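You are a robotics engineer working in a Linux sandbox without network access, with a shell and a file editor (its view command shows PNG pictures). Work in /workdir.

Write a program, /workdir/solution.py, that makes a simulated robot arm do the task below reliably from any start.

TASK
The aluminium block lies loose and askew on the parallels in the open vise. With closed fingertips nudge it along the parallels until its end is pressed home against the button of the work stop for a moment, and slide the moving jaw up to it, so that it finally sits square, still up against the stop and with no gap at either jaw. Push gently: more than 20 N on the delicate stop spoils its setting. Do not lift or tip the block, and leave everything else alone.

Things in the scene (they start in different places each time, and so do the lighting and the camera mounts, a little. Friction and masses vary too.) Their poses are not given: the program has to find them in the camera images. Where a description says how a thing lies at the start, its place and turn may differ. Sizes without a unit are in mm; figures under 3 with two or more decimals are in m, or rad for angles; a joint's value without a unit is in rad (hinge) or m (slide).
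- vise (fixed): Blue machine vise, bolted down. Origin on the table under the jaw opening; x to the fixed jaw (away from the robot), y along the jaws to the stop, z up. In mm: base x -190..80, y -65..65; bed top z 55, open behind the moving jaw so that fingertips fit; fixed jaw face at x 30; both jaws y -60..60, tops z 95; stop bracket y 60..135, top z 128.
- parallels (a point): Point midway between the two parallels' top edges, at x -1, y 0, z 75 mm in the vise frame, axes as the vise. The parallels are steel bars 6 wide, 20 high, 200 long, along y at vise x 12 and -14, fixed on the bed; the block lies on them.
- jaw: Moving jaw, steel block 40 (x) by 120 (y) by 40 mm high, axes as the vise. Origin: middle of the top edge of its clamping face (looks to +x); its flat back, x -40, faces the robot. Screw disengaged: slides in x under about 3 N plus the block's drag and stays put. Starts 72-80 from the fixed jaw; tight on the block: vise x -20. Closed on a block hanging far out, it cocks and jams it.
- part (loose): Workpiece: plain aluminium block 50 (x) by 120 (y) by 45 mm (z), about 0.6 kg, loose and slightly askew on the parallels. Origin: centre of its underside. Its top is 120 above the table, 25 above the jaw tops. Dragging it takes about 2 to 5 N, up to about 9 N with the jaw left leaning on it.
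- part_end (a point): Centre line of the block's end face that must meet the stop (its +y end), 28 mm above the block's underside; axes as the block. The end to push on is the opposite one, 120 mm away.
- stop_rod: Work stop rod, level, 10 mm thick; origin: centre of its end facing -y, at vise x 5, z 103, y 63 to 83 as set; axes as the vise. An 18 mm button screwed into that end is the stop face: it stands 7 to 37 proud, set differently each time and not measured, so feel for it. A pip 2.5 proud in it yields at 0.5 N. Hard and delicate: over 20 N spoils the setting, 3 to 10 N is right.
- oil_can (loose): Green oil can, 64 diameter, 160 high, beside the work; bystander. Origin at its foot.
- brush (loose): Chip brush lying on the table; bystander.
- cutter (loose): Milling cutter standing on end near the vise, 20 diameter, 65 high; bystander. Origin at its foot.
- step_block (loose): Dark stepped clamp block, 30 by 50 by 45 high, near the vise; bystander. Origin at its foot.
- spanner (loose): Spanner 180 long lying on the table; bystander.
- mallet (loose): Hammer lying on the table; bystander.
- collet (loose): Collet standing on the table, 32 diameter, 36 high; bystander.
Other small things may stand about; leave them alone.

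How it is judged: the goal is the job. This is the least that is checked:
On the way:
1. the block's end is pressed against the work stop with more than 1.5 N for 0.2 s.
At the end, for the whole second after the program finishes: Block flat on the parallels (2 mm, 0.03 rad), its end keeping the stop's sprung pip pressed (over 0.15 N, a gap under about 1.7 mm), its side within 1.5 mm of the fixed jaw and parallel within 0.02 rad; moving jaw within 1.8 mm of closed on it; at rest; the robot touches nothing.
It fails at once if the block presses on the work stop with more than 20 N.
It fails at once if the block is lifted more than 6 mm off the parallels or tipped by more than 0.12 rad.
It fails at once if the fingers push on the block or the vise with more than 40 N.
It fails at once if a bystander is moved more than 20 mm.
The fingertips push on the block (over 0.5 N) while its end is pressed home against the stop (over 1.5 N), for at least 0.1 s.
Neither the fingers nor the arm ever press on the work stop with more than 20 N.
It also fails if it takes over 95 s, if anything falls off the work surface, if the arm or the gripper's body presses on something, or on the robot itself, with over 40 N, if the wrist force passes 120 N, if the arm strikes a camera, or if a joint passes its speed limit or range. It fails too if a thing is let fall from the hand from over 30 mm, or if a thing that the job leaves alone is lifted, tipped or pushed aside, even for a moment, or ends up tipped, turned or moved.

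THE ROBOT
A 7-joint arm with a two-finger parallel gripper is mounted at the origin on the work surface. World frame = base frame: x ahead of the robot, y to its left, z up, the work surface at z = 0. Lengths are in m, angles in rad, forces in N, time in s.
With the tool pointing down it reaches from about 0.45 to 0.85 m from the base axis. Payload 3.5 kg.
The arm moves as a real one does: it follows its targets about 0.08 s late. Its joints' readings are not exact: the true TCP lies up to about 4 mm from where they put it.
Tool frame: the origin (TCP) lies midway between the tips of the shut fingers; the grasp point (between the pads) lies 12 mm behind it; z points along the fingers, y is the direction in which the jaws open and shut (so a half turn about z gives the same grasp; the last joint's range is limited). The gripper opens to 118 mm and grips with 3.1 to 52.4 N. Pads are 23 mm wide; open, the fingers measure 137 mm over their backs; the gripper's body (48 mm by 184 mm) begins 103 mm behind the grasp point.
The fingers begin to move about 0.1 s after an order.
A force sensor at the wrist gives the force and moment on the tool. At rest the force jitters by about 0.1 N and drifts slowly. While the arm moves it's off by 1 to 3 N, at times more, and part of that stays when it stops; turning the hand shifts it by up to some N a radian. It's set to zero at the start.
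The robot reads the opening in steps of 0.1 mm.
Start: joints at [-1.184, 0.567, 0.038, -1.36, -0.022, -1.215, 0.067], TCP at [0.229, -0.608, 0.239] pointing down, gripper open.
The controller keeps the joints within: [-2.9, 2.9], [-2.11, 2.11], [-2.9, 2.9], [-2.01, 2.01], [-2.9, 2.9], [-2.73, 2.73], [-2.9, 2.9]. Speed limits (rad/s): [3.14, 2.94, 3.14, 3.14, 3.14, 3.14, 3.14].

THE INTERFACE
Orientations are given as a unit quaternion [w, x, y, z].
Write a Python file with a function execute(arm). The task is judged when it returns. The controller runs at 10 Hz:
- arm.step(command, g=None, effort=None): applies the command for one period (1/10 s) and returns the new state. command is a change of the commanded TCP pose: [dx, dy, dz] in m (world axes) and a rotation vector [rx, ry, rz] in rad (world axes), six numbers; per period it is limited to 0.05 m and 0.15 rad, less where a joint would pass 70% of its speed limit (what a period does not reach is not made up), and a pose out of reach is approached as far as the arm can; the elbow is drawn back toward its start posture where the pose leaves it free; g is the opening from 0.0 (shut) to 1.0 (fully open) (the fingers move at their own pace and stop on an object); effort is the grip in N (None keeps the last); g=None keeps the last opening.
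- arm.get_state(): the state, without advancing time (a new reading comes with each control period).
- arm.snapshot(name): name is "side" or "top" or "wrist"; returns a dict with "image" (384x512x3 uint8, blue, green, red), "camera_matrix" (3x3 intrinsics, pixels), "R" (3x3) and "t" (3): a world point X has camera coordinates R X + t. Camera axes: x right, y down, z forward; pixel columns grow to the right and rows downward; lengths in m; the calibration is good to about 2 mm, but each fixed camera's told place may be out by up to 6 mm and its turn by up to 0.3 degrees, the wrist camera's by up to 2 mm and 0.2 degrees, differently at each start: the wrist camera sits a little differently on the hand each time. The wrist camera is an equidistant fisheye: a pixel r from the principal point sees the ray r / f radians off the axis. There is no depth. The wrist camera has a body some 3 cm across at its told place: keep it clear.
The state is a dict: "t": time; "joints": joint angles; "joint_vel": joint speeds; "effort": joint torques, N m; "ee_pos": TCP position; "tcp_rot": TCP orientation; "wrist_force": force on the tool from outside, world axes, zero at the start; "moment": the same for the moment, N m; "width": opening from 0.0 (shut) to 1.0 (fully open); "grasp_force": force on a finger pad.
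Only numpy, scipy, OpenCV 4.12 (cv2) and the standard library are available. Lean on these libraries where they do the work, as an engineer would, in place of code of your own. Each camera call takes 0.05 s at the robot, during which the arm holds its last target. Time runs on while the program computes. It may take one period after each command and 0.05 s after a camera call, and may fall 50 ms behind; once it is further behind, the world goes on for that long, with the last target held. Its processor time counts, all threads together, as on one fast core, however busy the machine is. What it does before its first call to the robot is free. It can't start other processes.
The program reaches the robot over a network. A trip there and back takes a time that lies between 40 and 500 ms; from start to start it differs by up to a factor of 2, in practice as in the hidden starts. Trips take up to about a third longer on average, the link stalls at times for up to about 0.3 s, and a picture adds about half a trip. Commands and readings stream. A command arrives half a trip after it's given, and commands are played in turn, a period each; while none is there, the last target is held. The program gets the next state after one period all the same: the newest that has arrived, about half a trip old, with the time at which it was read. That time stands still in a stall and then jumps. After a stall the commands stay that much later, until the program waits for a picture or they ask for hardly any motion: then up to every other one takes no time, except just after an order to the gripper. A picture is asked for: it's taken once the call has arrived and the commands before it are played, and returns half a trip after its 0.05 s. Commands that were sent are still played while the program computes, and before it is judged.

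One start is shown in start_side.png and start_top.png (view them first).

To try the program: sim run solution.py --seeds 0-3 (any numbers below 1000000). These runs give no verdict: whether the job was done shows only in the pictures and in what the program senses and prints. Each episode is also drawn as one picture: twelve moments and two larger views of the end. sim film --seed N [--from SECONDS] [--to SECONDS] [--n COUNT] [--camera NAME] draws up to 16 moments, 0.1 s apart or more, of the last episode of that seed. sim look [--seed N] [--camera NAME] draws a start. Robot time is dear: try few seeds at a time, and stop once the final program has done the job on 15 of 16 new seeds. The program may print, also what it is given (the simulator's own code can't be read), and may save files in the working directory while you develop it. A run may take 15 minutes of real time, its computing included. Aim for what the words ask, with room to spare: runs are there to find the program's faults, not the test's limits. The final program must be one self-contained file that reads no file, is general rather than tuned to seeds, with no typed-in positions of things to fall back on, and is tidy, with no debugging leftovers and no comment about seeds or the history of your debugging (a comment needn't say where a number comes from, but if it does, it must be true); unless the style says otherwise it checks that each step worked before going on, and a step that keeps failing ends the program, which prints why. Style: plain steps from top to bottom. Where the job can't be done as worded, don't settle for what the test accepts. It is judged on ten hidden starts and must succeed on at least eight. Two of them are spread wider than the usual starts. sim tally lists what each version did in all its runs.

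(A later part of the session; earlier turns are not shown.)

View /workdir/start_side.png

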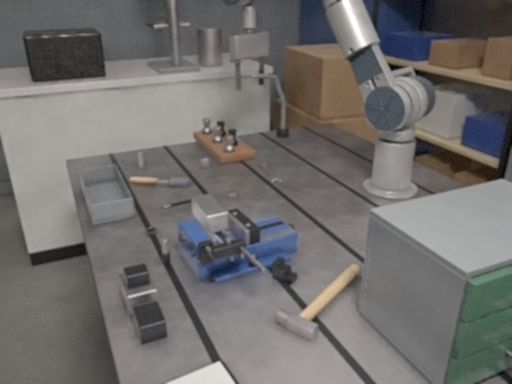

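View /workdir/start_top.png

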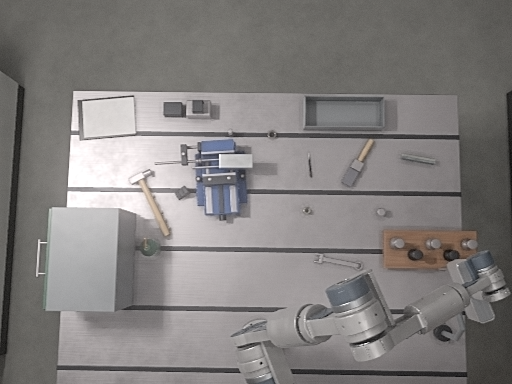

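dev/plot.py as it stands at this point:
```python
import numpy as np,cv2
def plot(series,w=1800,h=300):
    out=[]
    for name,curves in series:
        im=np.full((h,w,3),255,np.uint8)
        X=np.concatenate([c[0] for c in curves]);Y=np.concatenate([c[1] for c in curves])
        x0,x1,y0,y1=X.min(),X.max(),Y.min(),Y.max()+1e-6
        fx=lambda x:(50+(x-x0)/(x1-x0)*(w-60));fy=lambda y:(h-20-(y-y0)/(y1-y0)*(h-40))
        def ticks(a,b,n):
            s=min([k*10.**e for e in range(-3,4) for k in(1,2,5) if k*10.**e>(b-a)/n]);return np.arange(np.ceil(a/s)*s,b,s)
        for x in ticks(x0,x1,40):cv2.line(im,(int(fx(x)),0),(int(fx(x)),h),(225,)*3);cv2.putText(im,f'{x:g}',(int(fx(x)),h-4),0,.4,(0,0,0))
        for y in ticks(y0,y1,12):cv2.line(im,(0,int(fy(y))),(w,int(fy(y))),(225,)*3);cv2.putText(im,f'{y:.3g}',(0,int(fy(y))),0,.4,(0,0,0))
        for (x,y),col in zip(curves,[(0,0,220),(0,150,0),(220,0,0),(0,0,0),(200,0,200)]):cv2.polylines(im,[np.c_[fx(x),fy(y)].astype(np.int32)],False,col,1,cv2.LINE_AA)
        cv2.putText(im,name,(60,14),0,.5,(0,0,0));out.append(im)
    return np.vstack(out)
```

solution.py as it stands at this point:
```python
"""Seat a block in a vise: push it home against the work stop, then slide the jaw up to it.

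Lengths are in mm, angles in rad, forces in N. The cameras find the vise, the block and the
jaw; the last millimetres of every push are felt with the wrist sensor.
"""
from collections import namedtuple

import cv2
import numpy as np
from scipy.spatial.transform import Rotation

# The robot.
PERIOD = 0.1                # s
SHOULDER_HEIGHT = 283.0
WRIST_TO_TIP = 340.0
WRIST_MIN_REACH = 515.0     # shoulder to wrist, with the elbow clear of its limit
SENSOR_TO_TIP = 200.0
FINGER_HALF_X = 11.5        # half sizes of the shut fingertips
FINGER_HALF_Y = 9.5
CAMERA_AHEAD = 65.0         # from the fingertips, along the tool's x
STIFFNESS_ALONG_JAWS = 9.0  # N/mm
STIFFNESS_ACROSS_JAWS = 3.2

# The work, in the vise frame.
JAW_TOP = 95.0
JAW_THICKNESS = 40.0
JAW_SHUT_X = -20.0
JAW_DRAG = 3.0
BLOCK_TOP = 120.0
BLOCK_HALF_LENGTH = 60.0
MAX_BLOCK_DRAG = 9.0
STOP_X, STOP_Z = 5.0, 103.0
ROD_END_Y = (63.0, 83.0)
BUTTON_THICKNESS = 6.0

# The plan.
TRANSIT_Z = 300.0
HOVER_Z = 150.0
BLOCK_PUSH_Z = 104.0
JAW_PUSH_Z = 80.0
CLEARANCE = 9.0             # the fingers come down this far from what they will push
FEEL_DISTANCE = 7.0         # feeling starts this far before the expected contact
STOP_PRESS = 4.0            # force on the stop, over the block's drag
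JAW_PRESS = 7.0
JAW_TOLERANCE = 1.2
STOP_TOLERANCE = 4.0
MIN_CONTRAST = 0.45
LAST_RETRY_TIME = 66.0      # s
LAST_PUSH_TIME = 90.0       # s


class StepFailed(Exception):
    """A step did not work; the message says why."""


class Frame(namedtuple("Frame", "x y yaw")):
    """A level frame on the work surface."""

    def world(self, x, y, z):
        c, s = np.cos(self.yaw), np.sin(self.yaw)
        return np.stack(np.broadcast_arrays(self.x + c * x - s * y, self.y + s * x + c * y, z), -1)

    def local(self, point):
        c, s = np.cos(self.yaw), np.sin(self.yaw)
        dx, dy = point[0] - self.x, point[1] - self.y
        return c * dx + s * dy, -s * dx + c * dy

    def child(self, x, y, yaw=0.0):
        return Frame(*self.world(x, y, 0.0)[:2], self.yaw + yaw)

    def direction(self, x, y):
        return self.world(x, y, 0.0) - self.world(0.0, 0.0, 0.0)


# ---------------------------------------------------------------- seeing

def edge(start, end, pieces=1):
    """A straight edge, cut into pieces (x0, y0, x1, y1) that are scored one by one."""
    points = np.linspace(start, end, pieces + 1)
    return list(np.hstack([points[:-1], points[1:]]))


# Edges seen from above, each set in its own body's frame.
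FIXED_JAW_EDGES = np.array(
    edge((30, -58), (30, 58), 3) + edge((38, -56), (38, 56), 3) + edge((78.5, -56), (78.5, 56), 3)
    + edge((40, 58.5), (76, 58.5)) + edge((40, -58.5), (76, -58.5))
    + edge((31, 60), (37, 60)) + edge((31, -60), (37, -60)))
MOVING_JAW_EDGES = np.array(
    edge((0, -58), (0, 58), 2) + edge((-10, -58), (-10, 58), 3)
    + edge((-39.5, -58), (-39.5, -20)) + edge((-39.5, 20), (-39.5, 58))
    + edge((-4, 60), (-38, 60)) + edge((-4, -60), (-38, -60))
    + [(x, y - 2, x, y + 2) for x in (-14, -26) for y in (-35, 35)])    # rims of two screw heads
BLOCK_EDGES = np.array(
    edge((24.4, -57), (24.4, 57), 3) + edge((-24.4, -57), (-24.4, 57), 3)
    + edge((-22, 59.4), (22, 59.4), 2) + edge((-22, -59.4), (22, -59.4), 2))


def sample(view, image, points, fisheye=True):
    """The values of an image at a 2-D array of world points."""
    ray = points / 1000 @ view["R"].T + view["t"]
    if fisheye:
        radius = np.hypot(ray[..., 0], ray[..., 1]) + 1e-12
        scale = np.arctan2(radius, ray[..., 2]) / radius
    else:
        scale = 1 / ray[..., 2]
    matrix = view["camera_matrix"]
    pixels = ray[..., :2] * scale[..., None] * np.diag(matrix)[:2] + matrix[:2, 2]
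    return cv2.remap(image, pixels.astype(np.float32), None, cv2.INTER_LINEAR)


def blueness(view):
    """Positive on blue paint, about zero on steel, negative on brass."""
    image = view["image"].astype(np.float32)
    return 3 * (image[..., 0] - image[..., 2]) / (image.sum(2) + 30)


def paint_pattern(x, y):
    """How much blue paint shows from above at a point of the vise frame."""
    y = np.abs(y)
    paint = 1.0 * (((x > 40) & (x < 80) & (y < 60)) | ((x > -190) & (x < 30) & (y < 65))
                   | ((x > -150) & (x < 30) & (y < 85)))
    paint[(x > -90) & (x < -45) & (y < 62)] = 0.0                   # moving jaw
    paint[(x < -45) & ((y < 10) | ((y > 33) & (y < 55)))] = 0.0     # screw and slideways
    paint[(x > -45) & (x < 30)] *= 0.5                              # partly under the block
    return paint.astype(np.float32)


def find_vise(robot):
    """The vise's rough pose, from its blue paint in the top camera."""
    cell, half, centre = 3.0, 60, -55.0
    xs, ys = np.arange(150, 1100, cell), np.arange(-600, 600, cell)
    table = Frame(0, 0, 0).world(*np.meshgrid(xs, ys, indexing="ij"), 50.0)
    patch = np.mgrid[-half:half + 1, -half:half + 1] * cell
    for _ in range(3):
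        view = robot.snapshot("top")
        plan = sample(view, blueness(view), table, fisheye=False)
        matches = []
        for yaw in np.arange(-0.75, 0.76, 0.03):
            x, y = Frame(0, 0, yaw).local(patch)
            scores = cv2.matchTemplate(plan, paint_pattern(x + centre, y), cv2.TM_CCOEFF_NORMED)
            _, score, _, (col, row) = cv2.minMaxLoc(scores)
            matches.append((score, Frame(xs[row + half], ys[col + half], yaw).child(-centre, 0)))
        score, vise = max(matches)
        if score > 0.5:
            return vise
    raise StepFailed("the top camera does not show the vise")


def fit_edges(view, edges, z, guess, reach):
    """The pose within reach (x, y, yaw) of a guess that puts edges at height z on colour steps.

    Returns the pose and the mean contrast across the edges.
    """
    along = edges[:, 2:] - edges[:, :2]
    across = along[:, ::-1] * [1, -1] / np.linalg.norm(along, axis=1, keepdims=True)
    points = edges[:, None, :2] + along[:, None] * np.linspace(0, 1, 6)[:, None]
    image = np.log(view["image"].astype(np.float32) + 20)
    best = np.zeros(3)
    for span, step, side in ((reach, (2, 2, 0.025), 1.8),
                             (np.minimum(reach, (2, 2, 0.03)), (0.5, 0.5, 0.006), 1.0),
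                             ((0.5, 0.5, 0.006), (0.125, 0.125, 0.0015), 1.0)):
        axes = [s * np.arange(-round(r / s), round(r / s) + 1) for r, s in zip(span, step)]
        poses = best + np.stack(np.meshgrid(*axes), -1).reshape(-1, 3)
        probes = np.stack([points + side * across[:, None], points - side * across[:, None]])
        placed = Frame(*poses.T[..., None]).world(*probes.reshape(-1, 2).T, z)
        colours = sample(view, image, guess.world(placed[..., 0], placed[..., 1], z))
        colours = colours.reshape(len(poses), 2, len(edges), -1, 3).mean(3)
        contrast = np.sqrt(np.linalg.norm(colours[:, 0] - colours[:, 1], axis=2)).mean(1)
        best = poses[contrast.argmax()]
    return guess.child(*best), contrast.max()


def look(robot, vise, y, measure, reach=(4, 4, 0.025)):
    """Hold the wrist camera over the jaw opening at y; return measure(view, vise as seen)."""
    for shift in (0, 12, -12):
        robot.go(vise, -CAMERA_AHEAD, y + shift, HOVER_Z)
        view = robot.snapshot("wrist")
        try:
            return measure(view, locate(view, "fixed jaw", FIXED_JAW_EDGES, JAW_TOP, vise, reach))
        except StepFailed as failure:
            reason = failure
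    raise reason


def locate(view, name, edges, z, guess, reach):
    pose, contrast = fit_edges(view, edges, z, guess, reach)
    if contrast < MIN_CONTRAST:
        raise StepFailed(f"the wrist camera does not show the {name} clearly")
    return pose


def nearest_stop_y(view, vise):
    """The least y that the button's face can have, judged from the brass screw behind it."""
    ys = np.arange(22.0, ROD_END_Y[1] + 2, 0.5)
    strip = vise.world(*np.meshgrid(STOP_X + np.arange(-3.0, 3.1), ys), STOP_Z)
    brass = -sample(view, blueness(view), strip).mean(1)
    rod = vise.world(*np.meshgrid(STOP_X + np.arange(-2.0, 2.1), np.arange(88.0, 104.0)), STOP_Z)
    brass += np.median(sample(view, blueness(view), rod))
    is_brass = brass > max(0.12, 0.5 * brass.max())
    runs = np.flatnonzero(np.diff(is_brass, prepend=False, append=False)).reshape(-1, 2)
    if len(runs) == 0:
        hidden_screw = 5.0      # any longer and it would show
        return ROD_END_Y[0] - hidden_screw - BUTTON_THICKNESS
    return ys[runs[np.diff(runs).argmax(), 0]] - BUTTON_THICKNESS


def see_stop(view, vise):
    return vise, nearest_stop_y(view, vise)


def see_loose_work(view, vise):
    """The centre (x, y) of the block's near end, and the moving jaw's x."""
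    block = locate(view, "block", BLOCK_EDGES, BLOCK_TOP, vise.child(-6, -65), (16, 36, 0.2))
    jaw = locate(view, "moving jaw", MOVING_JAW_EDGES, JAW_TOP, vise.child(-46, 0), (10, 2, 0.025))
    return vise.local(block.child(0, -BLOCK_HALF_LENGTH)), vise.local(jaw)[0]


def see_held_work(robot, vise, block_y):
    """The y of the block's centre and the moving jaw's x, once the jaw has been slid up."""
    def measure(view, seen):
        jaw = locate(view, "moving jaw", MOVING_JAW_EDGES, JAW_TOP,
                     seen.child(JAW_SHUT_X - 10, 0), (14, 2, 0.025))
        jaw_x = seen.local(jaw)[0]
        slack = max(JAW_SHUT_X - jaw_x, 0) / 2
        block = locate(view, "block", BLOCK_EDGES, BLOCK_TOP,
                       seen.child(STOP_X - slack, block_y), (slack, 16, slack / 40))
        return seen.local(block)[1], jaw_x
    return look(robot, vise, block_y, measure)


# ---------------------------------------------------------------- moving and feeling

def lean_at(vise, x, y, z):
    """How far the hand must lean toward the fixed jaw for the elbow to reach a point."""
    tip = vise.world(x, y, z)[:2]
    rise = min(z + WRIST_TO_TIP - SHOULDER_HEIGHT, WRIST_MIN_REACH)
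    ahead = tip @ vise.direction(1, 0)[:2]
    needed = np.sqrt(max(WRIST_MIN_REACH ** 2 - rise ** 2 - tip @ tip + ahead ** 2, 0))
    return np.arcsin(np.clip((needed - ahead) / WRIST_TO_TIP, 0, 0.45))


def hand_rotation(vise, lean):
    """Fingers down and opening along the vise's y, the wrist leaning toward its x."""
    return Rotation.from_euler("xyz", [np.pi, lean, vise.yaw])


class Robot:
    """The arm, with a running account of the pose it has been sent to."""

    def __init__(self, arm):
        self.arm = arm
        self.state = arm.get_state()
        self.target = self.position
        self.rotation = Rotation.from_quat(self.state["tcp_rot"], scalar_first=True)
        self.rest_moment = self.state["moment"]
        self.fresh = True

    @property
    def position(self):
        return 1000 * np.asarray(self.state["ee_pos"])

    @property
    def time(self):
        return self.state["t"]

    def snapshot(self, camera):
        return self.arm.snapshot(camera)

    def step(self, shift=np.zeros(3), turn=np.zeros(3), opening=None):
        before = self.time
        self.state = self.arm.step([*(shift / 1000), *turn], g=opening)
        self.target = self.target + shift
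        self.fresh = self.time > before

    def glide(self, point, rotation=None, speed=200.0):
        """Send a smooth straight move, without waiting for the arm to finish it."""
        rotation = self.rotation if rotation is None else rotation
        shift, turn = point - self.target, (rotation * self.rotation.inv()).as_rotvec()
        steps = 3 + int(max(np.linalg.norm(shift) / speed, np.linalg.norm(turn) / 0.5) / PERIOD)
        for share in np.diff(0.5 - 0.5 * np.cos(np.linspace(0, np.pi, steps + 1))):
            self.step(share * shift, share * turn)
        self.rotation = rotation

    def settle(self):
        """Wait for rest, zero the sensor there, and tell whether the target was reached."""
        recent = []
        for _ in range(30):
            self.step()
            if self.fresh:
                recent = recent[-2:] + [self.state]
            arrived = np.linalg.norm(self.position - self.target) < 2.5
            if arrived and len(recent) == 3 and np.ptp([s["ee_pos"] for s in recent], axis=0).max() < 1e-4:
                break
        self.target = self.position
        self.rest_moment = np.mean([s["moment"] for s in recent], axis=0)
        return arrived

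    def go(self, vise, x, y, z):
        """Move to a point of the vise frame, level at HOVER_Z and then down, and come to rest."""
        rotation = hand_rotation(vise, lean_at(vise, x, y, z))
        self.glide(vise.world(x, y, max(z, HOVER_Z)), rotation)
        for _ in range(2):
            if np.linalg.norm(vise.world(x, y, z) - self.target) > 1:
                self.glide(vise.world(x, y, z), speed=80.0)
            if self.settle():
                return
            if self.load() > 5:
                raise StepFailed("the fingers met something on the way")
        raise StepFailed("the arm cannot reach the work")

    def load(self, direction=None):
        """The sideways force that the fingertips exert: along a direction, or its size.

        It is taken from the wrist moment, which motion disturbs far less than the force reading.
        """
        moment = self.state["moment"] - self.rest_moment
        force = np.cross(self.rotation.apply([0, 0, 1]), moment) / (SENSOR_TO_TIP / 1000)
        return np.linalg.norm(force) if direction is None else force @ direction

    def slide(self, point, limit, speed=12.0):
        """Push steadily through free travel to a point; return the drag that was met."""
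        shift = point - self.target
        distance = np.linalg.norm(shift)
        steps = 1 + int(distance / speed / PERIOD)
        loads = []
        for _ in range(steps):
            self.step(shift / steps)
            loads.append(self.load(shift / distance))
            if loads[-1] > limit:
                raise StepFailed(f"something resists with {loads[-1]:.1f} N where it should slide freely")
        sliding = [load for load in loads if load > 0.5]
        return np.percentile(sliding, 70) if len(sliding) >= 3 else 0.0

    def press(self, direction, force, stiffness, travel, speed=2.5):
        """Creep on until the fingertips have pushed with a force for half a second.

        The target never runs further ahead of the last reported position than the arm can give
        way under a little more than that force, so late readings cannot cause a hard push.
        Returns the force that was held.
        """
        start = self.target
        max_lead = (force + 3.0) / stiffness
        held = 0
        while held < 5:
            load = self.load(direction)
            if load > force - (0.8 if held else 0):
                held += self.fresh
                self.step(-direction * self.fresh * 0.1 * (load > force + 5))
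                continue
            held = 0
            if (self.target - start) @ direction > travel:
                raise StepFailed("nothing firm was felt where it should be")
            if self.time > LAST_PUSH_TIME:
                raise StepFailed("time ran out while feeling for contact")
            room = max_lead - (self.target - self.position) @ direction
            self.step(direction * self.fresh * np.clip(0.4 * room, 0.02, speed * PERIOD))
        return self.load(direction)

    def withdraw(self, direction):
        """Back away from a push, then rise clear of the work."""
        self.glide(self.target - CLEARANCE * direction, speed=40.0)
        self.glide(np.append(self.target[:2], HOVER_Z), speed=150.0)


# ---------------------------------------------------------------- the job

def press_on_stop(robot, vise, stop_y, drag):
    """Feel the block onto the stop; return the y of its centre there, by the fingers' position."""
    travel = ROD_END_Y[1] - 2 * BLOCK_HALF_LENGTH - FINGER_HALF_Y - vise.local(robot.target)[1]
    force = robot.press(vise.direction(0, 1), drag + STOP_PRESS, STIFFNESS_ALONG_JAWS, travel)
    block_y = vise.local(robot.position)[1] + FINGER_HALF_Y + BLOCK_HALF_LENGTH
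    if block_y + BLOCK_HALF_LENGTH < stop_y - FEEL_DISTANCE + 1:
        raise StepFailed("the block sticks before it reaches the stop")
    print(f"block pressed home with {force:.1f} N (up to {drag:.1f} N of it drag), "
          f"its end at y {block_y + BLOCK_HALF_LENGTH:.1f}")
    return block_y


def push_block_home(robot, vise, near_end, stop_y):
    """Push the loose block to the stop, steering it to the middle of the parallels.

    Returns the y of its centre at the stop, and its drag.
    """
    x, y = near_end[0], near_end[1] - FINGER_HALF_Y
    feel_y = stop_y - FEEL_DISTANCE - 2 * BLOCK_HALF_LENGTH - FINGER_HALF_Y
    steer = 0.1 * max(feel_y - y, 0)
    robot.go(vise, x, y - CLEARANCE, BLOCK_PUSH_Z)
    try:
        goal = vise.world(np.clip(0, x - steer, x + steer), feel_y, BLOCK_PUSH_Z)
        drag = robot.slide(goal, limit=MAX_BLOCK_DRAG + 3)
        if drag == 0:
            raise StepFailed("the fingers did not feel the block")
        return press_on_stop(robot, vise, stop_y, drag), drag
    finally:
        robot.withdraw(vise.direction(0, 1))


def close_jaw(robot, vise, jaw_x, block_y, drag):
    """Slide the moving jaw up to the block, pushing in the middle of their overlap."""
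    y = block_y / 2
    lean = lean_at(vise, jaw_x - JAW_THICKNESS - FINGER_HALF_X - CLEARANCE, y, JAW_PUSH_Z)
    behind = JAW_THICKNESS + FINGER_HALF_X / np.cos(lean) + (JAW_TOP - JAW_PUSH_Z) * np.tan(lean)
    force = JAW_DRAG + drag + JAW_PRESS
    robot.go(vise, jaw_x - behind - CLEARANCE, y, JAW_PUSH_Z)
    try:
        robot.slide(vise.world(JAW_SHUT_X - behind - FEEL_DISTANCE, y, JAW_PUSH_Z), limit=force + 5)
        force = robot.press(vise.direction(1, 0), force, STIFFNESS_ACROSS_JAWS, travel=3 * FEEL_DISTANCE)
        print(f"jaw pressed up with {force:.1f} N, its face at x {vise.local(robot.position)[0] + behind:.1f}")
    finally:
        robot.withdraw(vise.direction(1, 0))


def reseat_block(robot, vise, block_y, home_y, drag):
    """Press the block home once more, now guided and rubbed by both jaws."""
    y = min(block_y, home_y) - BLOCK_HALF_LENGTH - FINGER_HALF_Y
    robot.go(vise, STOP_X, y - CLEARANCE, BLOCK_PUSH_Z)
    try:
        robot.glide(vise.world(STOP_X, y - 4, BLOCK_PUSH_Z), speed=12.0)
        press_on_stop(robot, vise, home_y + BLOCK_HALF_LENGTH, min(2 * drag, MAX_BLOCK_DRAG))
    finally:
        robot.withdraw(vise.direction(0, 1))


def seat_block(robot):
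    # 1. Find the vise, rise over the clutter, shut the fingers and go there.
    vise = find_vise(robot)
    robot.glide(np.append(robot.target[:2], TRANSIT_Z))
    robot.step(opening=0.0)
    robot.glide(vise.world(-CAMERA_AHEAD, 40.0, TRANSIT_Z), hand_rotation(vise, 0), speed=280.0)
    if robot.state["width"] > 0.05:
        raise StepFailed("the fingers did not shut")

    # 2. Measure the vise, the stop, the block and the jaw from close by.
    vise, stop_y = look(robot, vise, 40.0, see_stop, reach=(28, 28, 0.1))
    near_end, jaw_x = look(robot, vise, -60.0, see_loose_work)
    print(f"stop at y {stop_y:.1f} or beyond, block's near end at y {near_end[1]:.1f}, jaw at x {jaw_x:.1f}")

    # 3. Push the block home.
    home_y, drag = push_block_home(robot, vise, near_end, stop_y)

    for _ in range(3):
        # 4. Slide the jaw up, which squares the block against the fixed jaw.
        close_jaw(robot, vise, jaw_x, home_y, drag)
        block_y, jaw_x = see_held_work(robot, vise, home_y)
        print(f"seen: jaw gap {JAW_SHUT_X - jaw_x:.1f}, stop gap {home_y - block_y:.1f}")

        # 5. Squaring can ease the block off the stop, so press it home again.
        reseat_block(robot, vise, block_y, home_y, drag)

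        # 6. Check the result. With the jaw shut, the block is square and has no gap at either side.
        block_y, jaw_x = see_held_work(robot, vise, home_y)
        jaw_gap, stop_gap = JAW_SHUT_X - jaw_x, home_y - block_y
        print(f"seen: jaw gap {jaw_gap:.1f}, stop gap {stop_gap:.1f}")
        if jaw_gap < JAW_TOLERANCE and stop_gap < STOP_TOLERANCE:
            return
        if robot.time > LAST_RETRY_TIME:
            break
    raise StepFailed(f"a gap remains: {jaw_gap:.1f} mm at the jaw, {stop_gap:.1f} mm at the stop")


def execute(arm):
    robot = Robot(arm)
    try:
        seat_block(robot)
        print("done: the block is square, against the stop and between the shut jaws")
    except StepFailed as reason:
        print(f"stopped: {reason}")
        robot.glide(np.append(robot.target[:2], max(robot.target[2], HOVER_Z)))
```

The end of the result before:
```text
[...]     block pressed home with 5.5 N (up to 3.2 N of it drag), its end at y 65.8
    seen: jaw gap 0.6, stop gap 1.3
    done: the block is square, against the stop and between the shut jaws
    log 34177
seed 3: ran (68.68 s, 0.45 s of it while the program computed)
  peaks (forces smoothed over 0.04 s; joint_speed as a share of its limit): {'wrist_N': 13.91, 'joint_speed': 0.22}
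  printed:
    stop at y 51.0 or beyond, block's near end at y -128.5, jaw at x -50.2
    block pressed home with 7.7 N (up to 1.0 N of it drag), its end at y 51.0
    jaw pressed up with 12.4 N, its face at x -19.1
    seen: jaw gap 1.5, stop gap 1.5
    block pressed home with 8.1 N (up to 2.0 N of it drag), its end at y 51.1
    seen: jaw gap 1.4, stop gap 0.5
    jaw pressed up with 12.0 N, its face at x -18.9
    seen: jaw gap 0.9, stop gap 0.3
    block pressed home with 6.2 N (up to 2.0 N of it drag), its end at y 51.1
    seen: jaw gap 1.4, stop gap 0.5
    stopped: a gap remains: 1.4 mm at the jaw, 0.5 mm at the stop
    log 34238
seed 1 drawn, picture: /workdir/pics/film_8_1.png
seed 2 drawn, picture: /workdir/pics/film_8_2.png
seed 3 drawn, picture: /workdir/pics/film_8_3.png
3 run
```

```bash
cd /workdir; cat > dev/h.py <<'E'
import sys,pickle;sys.path[:0]=['.','dev']
from plot import *
from solution import *
def load(k):
    d=pickle.load(open(f'dev/runs/{k}.pkl','rb'))
    class R:
        def snapshot(s,n):return d['sh'][0][2]
    v,_=fit_edges(d['sh'][1][2],FIXED_JAW_EDGES,95.,find_vise(R()),(28,28,.1));return d,v
def curves(k):
    d,v=load(k);L=d['log'];R=Rotation.from_euler('z',-v.yaw);o=[v.x,v.y,0]
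    t=np.array([s['t'] for c,s in L]);C=R.apply((d['s0']['ee_pos']+np.cumsum([c[:3] for c,s in L],0))*1000-o);P=R.apply(np.array([s['ee_pos'] for c,s in L])*1000-o)
    F=-R.apply([s['wrist_force'] for c,s in L]);M=R.apply(np.cross([0,0,-1],[s['moment'] for c,s in L]))/.2
    return t,C,P,F,M,np.array([s['joints'] for c,s in L])
if __name__=='__main__':
    S=[]
    for k in sys.argv[1:]:
        t,C,P,F,M,Q=curves(k);print(k,Q.min(0).round(2),Q.max(0).round(2))
        S+=[(k+' M x,y  Fz',[(t,M[:,0]),(t,M[:,1]),(t,F[:,2])]),('C-P',[(t,np.clip(C-P,-3,4)[:,i]) for i in range(3)])]
    cv2.imwrite('dev/m.png',plot(S,h=260))
E
python3 dev/h.py 29363 34177 34238
cat > dev/i.py <<'E'
from h import *
rows=[]
for k in sys.argv[1:]:
    d,v=load(k);r=[]
    for n,i,c in (d['sh'][1],d['sh'][3],d['sh'][-1]):
        s,sc=fit_edges(c,FIXED_JAW_EDGES,95.,v,(4,4,.025))
        X,Y=np.meshgrid(np.arange(85,-70,-.3),np.arange(100,-100,-.3),indexing='ij');im=sample(c,c['image'],s.world(X,Y,95.))
        for x in (78.5,38,30,-20,-30,-60):
            for y in (63,-63):cv2.line(im,(int((100-y-4)/.3),int((85-x)/.3)),(int((100-y+4)/.3),int((85-x)/.3)),(0,0,255))
        for y in (60,-60):
            for x in (34,-25,-58):cv2.line(im,(int((100-y)/.3),int((85-x-3)/.3)),(int((100-y)/.3),int((85-x+3)/.3)),(0,255,255))
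        r.append(im)
    rows.append(np.hstack(r))
cv2.imwrite('dev/m2.png',np.vstack(rows))
E
python3 dev/i.py 29363 34177 34238
```

View /workdir/dev/m.png

View /workdir/dev/m2.png

```text
29363 [-1.19  0.15 -0.03 -1.81 -0.15 -1.35 -0.14] [ 0.24  0.73  0.41 -1.26  0.03 -0.74  0.29]
34177 [-1.19  0.18 -0.07 -1.95 -0.1  -1.35 -0.07] [ 0.13  0.62  0.34 -1.26  0.07 -0.69  0.37]
34238 [-1.19  0.03 -0.13 -1.99 -0.08 -1.35 -0.14] [ 0.31  0.6   0.39 -1.26  0.1  -0.75  0.36]
```

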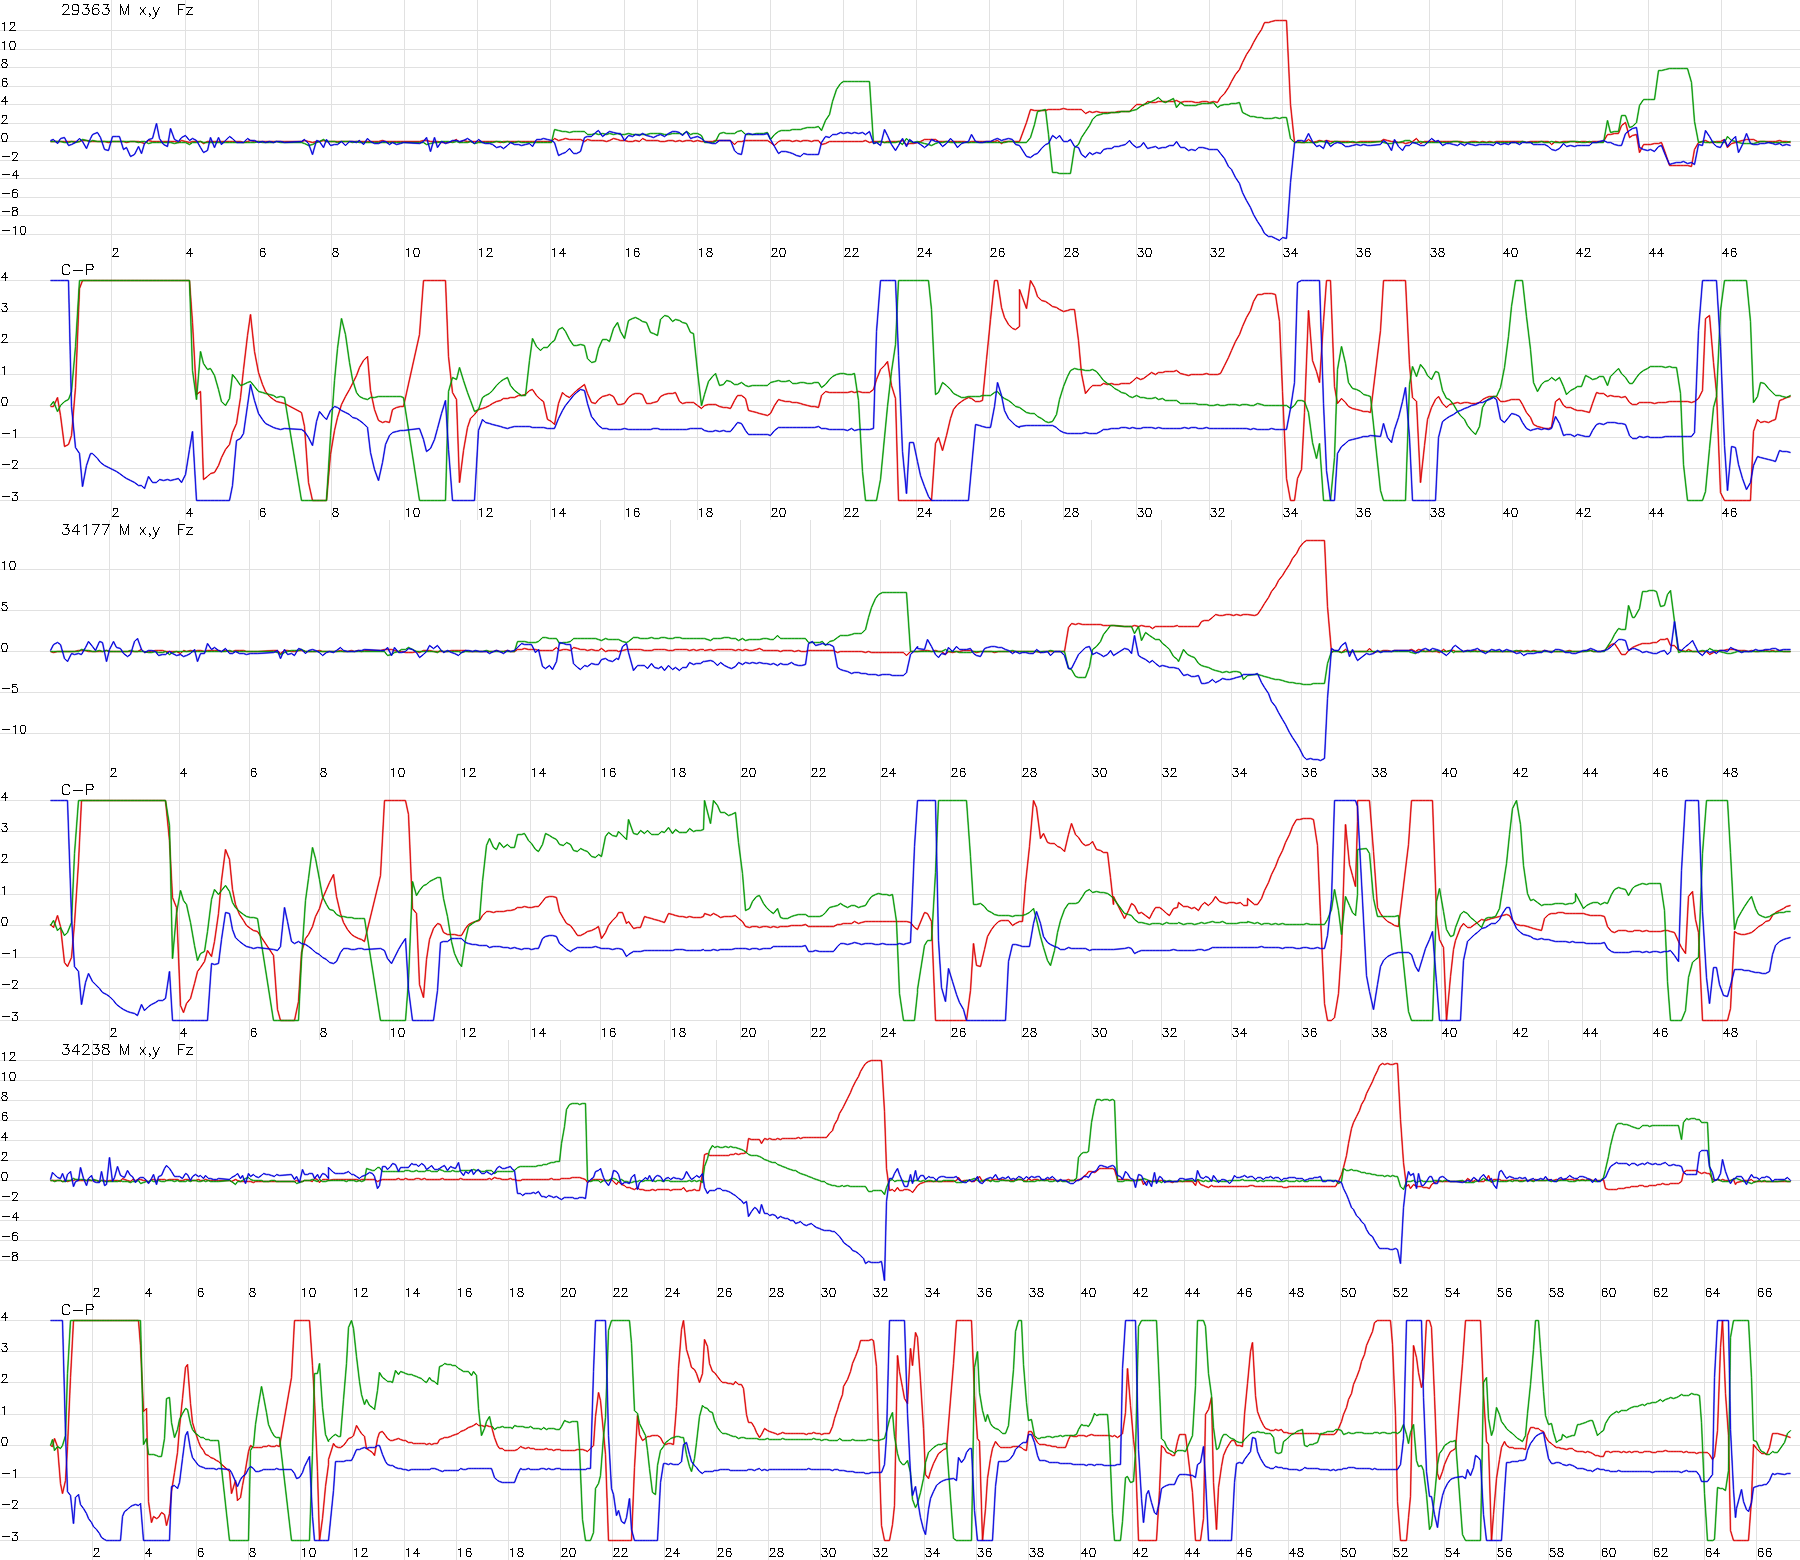

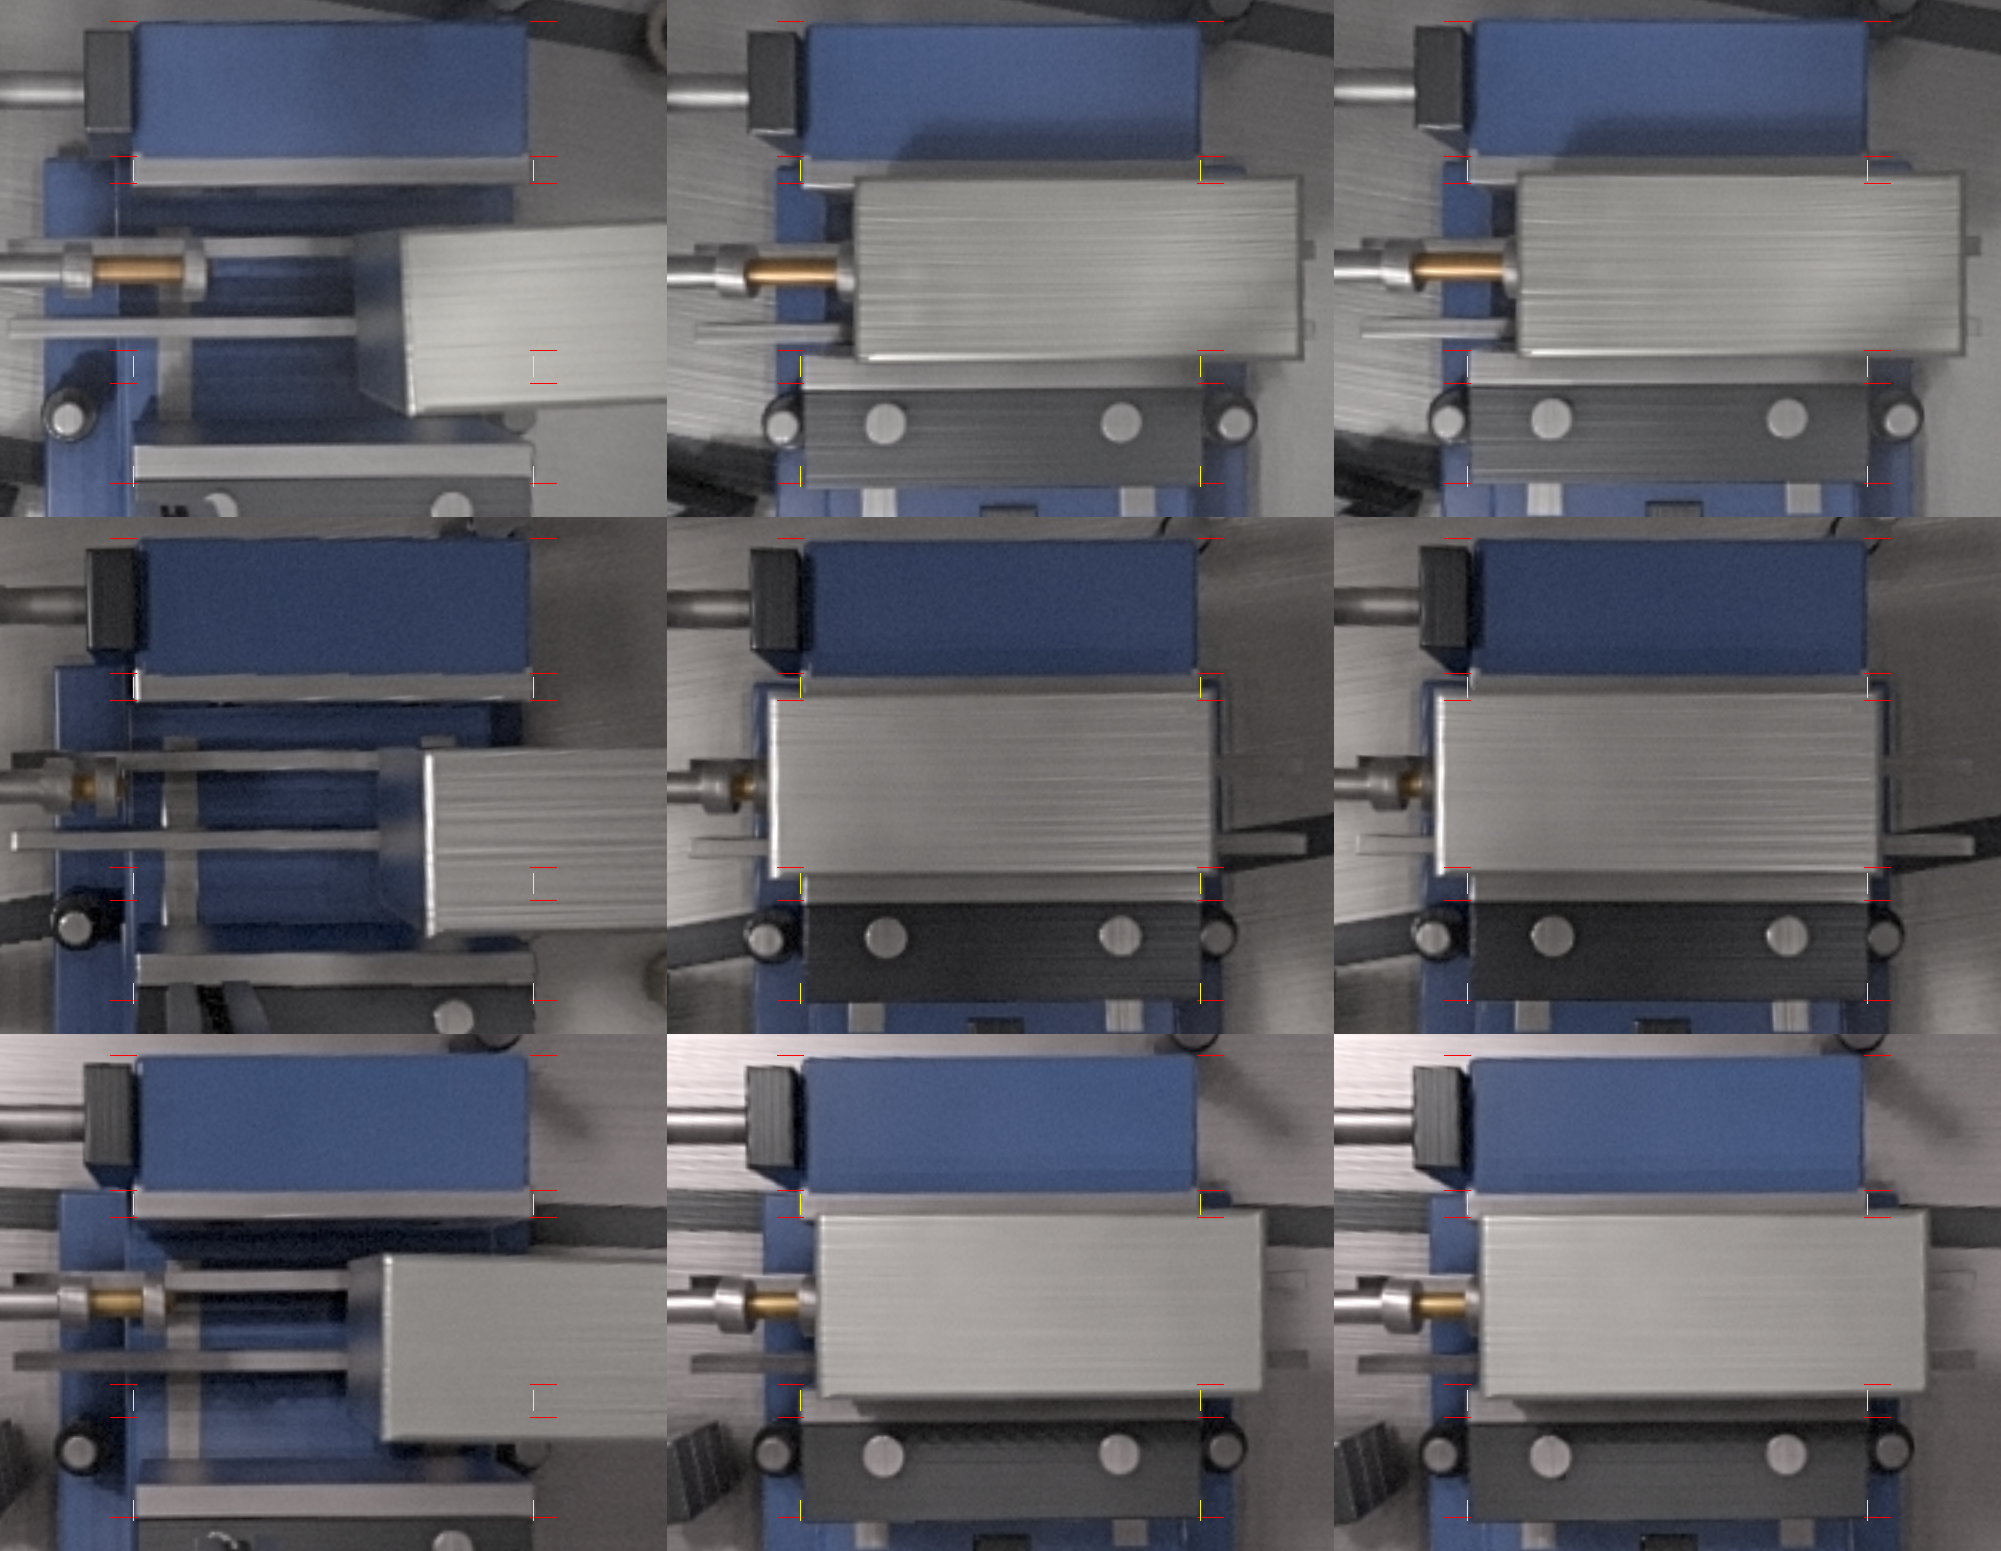

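```bash
cd /workdir; cat > dev/j.py <<'E'
from h import *
def step(c,F,axis,at,spans,r=2.5):
    u=np.arange(at-r,at+r,.1);w=np.concatenate([np.arange(*s) for s in spans]);U,W=np.meshgrid(u,w,indexing='ij')
    im=c['image'].astype(np.float32)
    f=lambda d:sample(c,im,F.world(U+d,W,95.) if axis=='x' else F.world(W,U+d,95.)).mean(1)
    g=np.linalg.norm(f(.7)-f(-.7),axis=1);g=np.clip(g-.6*g.max(),0,None);return (g@u/g.sum())
for k in sys.argv[1:]:
    d,v=load(k);print(k)
    for n,i,c in d['sh'][1:]:
        s,sc=fit_edges(c,FIXED_JAW_EDGES,95.,v,(4,4,.025));j,_=fit_edges(c,MOVING_JAW_EDGES,95.,s.child(-35,0),(18,2,.025));jx,jy=s.local(j)
        Y=[(-50,-20),(20,50)]
        e=[step(c,s,'x',a,Y) for a in (78.5,38,30,jx,jx-10,jx-40)];w=step(c,s,'y',60,[(jx-36,jx-14)])-step(c,s,'y',-60,[(jx-36,jx-14)])
        X,Yy=np.meshgrid(np.arange(-8.5,8.6,.25),np.arange(-8.5,8.6,.25));cs=[]
        for y in (35,-35):
            g=sample(c,c['image'].astype(np.float32),j.world(X-20,Yy+y,95.)).mean(2);m=(g>(np.percentile(g,10)+np.percentile(g,85))/2)&(np.hypot(X,Yy)<8.5);cs.append((X[m].mean()-20+jx,Yy[m].mean()+y))
        print(np.round(s.local(-c['R'].T@c['t']*1000)),'fit %.2f'%jx,np.round(e,2),'38..-10: %.2f'%(e[1]-e[4]),'38..back %.2f'%(e[1]-e[5]),'38..screw %.2f'%(e[1]-np.mean(cs,0)[0]),'w %.2f screws %.2f'%(w,cs[0][1]-cs[1][1]))
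E
python3 dev/j.py 29363 34177 34238
```

```text
29363
[ 6. 61.] fit -48.12 [ 77.31  37.67  29.7  -48.47 -57.97 -87.67] 38..-10: 95.65 38..back 125.35 38..screw 105.73 w 120.99 screws 68.13
[ -2. -51.] fit -48.00 [ 78.69  38.3   30.05 -48.25 -57.72 -87.57] 38..-10: 96.02 38..back 125.86 38..screw 106.87 w 119.66 screws 71.04
[ -2. -13.] fit -21.62 [ 76.79  36.98  30.81 -22.88 -31.53 -61.31] 38..-10: 68.51 38..back 98.29 38..screw 79.02 w 120.38 screws 70.76
[ -1. -12.] fit -20.25 [ 77.97  38.18  32.11 -21.42 -30.08 -60.08] 38..-10: 68.27 38..back 98.27 38..screw 78.89 w 120.13 screws 70.77
34177
[17. 54.] fit -45.37 [ 78.9   37.79  29.98 -46.03 -54.92 -84.81] 38..-10: 92.71 38..back 122.60 38..screw 103.12 w 119.64 screws 70.02
[ -2. -51.] fit -45.75 [ 78.78  37.84  29.99 -46.07 -55.4  -85.34] 38..-10: 93.24 38..back 123.18 38..screw 103.85 w 119.86 screws 70.78
[-1. 15.] fit -20.75 [ 78.27  37.33  31.89 -21.17 -30.3  -60.47] 38..-10: 67.64 38..back 97.80 38..screw 78.28 w 118.87 screws 70.35
[-1. 15.] fit -20.62 [ 78.46  37.59  31.95 -20.99 -30.09 -60.22] 38..-10: 67.68 38..back 97.81 38..screw 78.33 w 118.99 screws 70.44
34238
[ 6. 44.] fit -49.75 [ 78.65  37.85  29.99 -50.14 -59.43 -89.56] 38..-10: 97.28 38..back 127.41 38..screw 107.29 w 119.61 screws 72.23
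[  7. -52.] fit -50.25 [ 78.76  37.57  29.9  -50.14 -60.   -90.45] 38..-10: 97.57 38..back 128.02 38..screw 108.28 w 119.50 screws 71.05
[6. 0.] fit -21.50 [ 78.23  37.33  30.6  -22.77 -30.99 -59.46] 38..-10: 68.31 38..back 96.79 38..screw 78.74 w 119.54 screws 70.76
[6. 1.] fit -21.37 [ 78.19  37.28  30.59 -22.83 -31.01 -60.71] 38..-10: 68.29 38..back 97.99 38..screw 78.69 w 119.39 screws 70.79
[6. 0.] fit -20.88 [ 78.56  37.59  30.95 -22.28 -30.68 -59.44] 38..-10: 68.26 38..back 97.02 38..screw 78.73 w 119.92 screws 70.79
[5. 1.] fit -21.38 [ 78.16  37.24  30.56 -22.82 -31.14 -60.83] 38..-10: 68.38 38..back 98.07 38..screw 78.72 w 119.54 screws 70.77
```

```bash
cd /workdir; python3 - <<'E'
s=open('solution.py').read()
def rep(a,b):
    global s
    assert s.count(a)==1,a
    s=s.replace(a,b)
def between(a,b,new):
    global s
    i=s.index(a);j=s.index(b,i) if b else len(s);s=s[:i]+new+s[j:]
rep('JAW_SHUT_X = -20.0\n','JAW_SHUT_X = -20.0\nFIXED_PLATE_BACK_X = 38.0   # each jaw is faced with a bright plate\nMOVING_PLATE_THICKNESS = 10.0\n')
rep('JAW_TOLERANCE = 1.2\nSTOP_TOLERANCE = 4.0\n','GAP_TOLERANCE = 1.0\nSEEN_END_TOLERANCE = 4.0    # camera against fingertips, on where the block is\n')
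between('def look(','def see_loose_work','''def locate(view, name, edges, z, guess, reach):
    pose, contrast = fit_edges(view, edges, z, guess, reach)
    if contrast < MIN_CONTRAST:
        raise StepFailed(f"the wrist camera does not show the {name} clearly")
    return pose


def look(robot, vise, y, measure, reach=(4, 4, 0.025)):
    """Hold the wrist camera over the jaw opening at y; return measure(view, vise as seen)."""
    for shift in (0, 12, -12):
        robot.go(vise, -CAMERA_AHEAD, y + shift, HOVER_Z)
        view = robot.snapshot("wrist")
        try:
            return measure(view, locate(view, "fixed jaw", FIXED_JAW_EDGES, JAW_TOP, vise, reach))
        except StepFailed as failure:
            reason = failure
    raise reason


def plate_edge_x(view, vise, near):
    """The exact x of a jaw plate's back edge, which is known to lie close to x = near."""
    xs = near + np.arange(-3.2, 3.25, 0.1)
    strip = vise.world(*np.meshgrid(xs, np.arange(-50.0, 51.0)), JAW_TOP)
    profile = sample(view, view["image"].astype(np.float32), strip).mean(0)
    change = np.linalg.norm(profile[14:] - profile[:-14], axis=1)
    return np.average(xs[7:-7], weights=np.maximum(change - 0.6 * change.max(), 1e-9))


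def see_stop(view, vise):
    """The vise, and the least y the button's face can have, judged from the brass screw behind it."""
    blue = blueness(view)
    ys = np.arange(22.0, ROD_END_Y[1] + 2, 0.5)
    axis = vise.world(*np.meshgrid(STOP_X + np.arange(-3.0, 3.1), ys), STOP_Z)
    rod = vise.world(*np.meshgrid(STOP_X + np.arange(-2.0, 2.1), np.arange(88.0, 104.0)), STOP_Z)
    brass = np.median(sample(view, blue, rod)) - np.median(sample(view, blue, axis), axis=1)
    is_brass = brass > max(0.12, 0.45 * brass.max())
    runs = np.flatnonzero(np.diff(is_brass, prepend=False, append=False)).reshape(-1, 2)
    short = 5.0     # a run under this length may be the pip, and such a screw may not show at all
    starts = [ys[a] for a, b in runs if ys[b - 1] - ys[a] >= short] or [ys[a] for a, _ in runs]
    return vise, min(starts, default=ROD_END_Y[0] - short) - BUTTON_THICKNESS


''')
between('def see_held_work','# ---------------------------------------------------------------- moving','''def see_held_work(view, vise, expected_y):
    """The y of the block's centre, and how far the moving jaw is from shut on it."""
    jaw = locate(view, "moving jaw", MOVING_JAW_EDGES, JAW_TOP, vise.child(-34, 0), (18, 2, 0.025))
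    moving_x = plate_edge_x(view, vise, vise.local(jaw)[0] - MOVING_PLATE_THICKNESS)
    fixed_error = plate_edge_x(view, vise, FIXED_PLATE_BACK_X) - FIXED_PLATE_BACK_X
    gap = JAW_SHUT_X - (moving_x + MOVING_PLATE_THICKNESS - fixed_error)
    play = max(gap, 0) / 2
    guess = vise.child(STOP_X + fixed_error - play, expected_y)
    block = locate(view, "block", BLOCK_EDGES, BLOCK_TOP, guess, (play, 16, play / 40))
    return vise.local(block)[1], gap


''')
rep('from collections import namedtuple\n','from collections import namedtuple\nfrom functools import partial\n')
rep('load > 0.5]','load > 0.3]')
between('        start = self.target\n        max_lead','    def withdraw','''        start = self.target
        max_lead = (force + 3.0) / stiffness
        held = 0
        while held < 5:
            load = self.load(direction)
            if not self.fresh:                          # the link has stalled
                advance = 0.0
            elif load > force - (0.8 if held else 0):
                held += 1
                advance = -0.1 if load > force + 5 else 0.0
            else:
                held = 0
                room = max_lead - (self.target - self.position) @ direction
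                advance = np.clip(0.4 * room, 0.02, speed * PERIOD)
            if (self.target - start) @ direction > travel:
                raise StepFailed("nothing firm was felt where it should be")
            if self.time > LAST_PUSH_TIME:
                raise StepFailed("time ran out while feeling for contact")
            self.step(advance * direction)
        return self.load(direction)

''')
rep('CLEARANCE * direction, speed=40.0','CLEARANCE * direction, speed=12.0')
between('def press_on_stop','def push_block_home','''def press_on_stop(robot, vise, drag):
    """Feel the block onto the stop; return the y of its centre there, by the fingers' position."""
    travel = ROD_END_Y[1] - 2 * BLOCK_HALF_LENGTH - FINGER_HALF_Y - vise.local(robot.target)[1]
    force = robot.press(vise.direction(0, 1), drag + STOP_PRESS, STIFFNESS_ALONG_JAWS, travel)
    block_y = vise.local(robot.position)[1] + FINGER_HALF_Y + BLOCK_HALF_LENGTH
    print(f"block pressed with {force:.1f} N, up to {drag:.1f} N of it drag; "
          f"its end is at y {block_y + BLOCK_HALF_LENGTH:.1f}")
    return block_y


''')
rep('''        if drag == 0:
            raise StepFailed("the fingers did not feel the block")
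        return press_on_stop(robot, vise, stop_y, drag), drag
''','''        for allowance in (drag, drag + 3):
            block_y = press_on_stop(robot, vise, allowance)
            if block_y + BLOCK_HALF_LENGTH > stop_y - SEEN_END_TOLERANCE:
                return block_y, drag
        raise StepFailed("the block sticks before it reaches the stop")
''')
rep('''print(f"jaw pressed up with {force:.1f} N, its face at x {vise.local(robot.position)[0] + behind:.1f}")''','''print(f"jaw pressed up with {force:.1f} N")''')
between('def reseat_block','def seat_block','''def reseat_block(robot, vise, block_y, drag):
    """Press the block home between the shut jaws; return the y of its centre as felt."""
    y = block_y - BLOCK_HALF_LENGTH - FINGER_HALF_Y
    robot.go(vise, STOP_X, y - CLEARANCE, BLOCK_PUSH_Z)
    try:
        robot.glide(vise.world(STOP_X, y - SEEN_END_TOLERANCE, BLOCK_PUSH_Z), speed=12.0)
        return press_on_stop(robot, vise, drag)
    finally:
        robot.withdraw(vise.direction(0, 1))


''')
between('    for _ in range(3):\n        # 4.','def execute','''    see_result = partial(see_held_work, expected_y=home_y)
    for held_drag in (min(2 * drag, MAX_BLOCK_DRAG), min(2 * drag + 2, MAX_BLOCK_DRAG), MAX_BLOCK_DRAG):
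        # 4. Slide the jaw up, which squares the block against the fixed jaw.
        close_jaw(robot, vise, jaw_x, home_y, held_drag / 2)
        seen_y, jaw_gap = look(robot, vise, home_y, see_result)
        print(f"gap at the jaws: {jaw_gap:.1f} mm")

        # 5. Squaring can ease the block off the stop: press it home again, now rubbing on both jaws.
        felt_y = reseat_block(robot, vise, min(seen_y, home_y), held_drag)
        stop_gap = home_y - felt_y

        # 6. Check. With the jaws shut on it, the block is square and has no gap at either side.
        seen_y, jaw_gap = look(robot, vise, home_y, see_result)
        jaw_x = JAW_SHUT_X - jaw_gap
        gaps = f"{jaw_gap:.1f} mm at the jaws, {stop_gap:.1f} mm felt and {home_y - seen_y:.1f} mm seen at the stop"
        print(f"gaps: {gaps}")
        if max(jaw_gap, stop_gap) < GAP_TOLERANCE and home_y - seen_y < SEEN_END_TOLERANCE:
            return
        if robot.time > LAST_RETRY_TIME:
            break
    raise StepFailed(f"a gap remains ({gaps})")


''')
open('solution.py','w').write(s)
E
cat > dev/k.py <<'E'
from h import *
import solution as S,glob
_f=S.fit_edges;sc=[]
def f(*a):
    r=_f(*a);sc.append(round(float(r[1]),2));return r
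S.fit_edges=f
for k in sys.argv[1:]:
    d,v=load(k);sc.clear();sh=[c for n,i,c in d['sh'][1:]];f(sh[0],FIXED_JAW_EDGES,95.,v,(4,4,.025))
    y=see_stop(sh[0],v)[1];o=[y]
    s=f(sh[1],FIXED_JAW_EDGES,95.,v,(4,4,.025))[0];e,j=see_loose_work(sh[1],s);o+=[*e,j]
    for c in sh[2:]:
        s=f(c,FIXED_JAW_EDGES,95.,v,(4,4,.025))[0];b,g=see_held_work(c,s,y-60);o+=[b+60,g]
    t,C,P,F,M,Q=curves(k)
    print(k,np.round(v,2),np.round(o,1),sc,'maxMy %.1f maxF %.1f q4 %.3f'%(M[:,1].max(),np.linalg.norm(F,axis=1).max(),Q[:,3].min()))
E
python3 dev/k.py 29363 34177 34238
```

```text
29363 [6.4936e+02 1.1755e+02 1.7000e-01] [  40.    -5.9 -131.9  -48.    38.5    0.4   39.7    0.2] [0.72, 0.78, 0.91, 0.89, 0.56, 0.78, 0.77, 0.54, 0.79, 0.79] maxMy 7.9 maxF 16.6 q4 -1.809
34177 [ 5.9357e+02 -1.4920e+01 -1.8000e-01] [  65.5   -8.1 -138.9  -45.7   64.1   -0.4   64.5   -0.3] [0.92, 0.93, 1.01, 1.04, 0.63, 0.97, 0.88, 0.63, 0.97, 0.88] maxMy 7.5 maxF 19.3 q4 -1.948
34238 [5.1767e+02 7.6490e+01 2.0000e-02] [  51.    -8.1 -128.5  -50.2   49.5    0.4   50.5    0.3   50.7    0.3
   50.5    0.4] [0.95, 1.07, 0.97, 0.97, 0.75, 0.86, 0.9, 0.74, 0.87, 0.9, 0.75, 0.87, 0.91, 0.76, 0.86, 0.9] maxMy 8.1 maxF 14.1 q4 -1.987
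```

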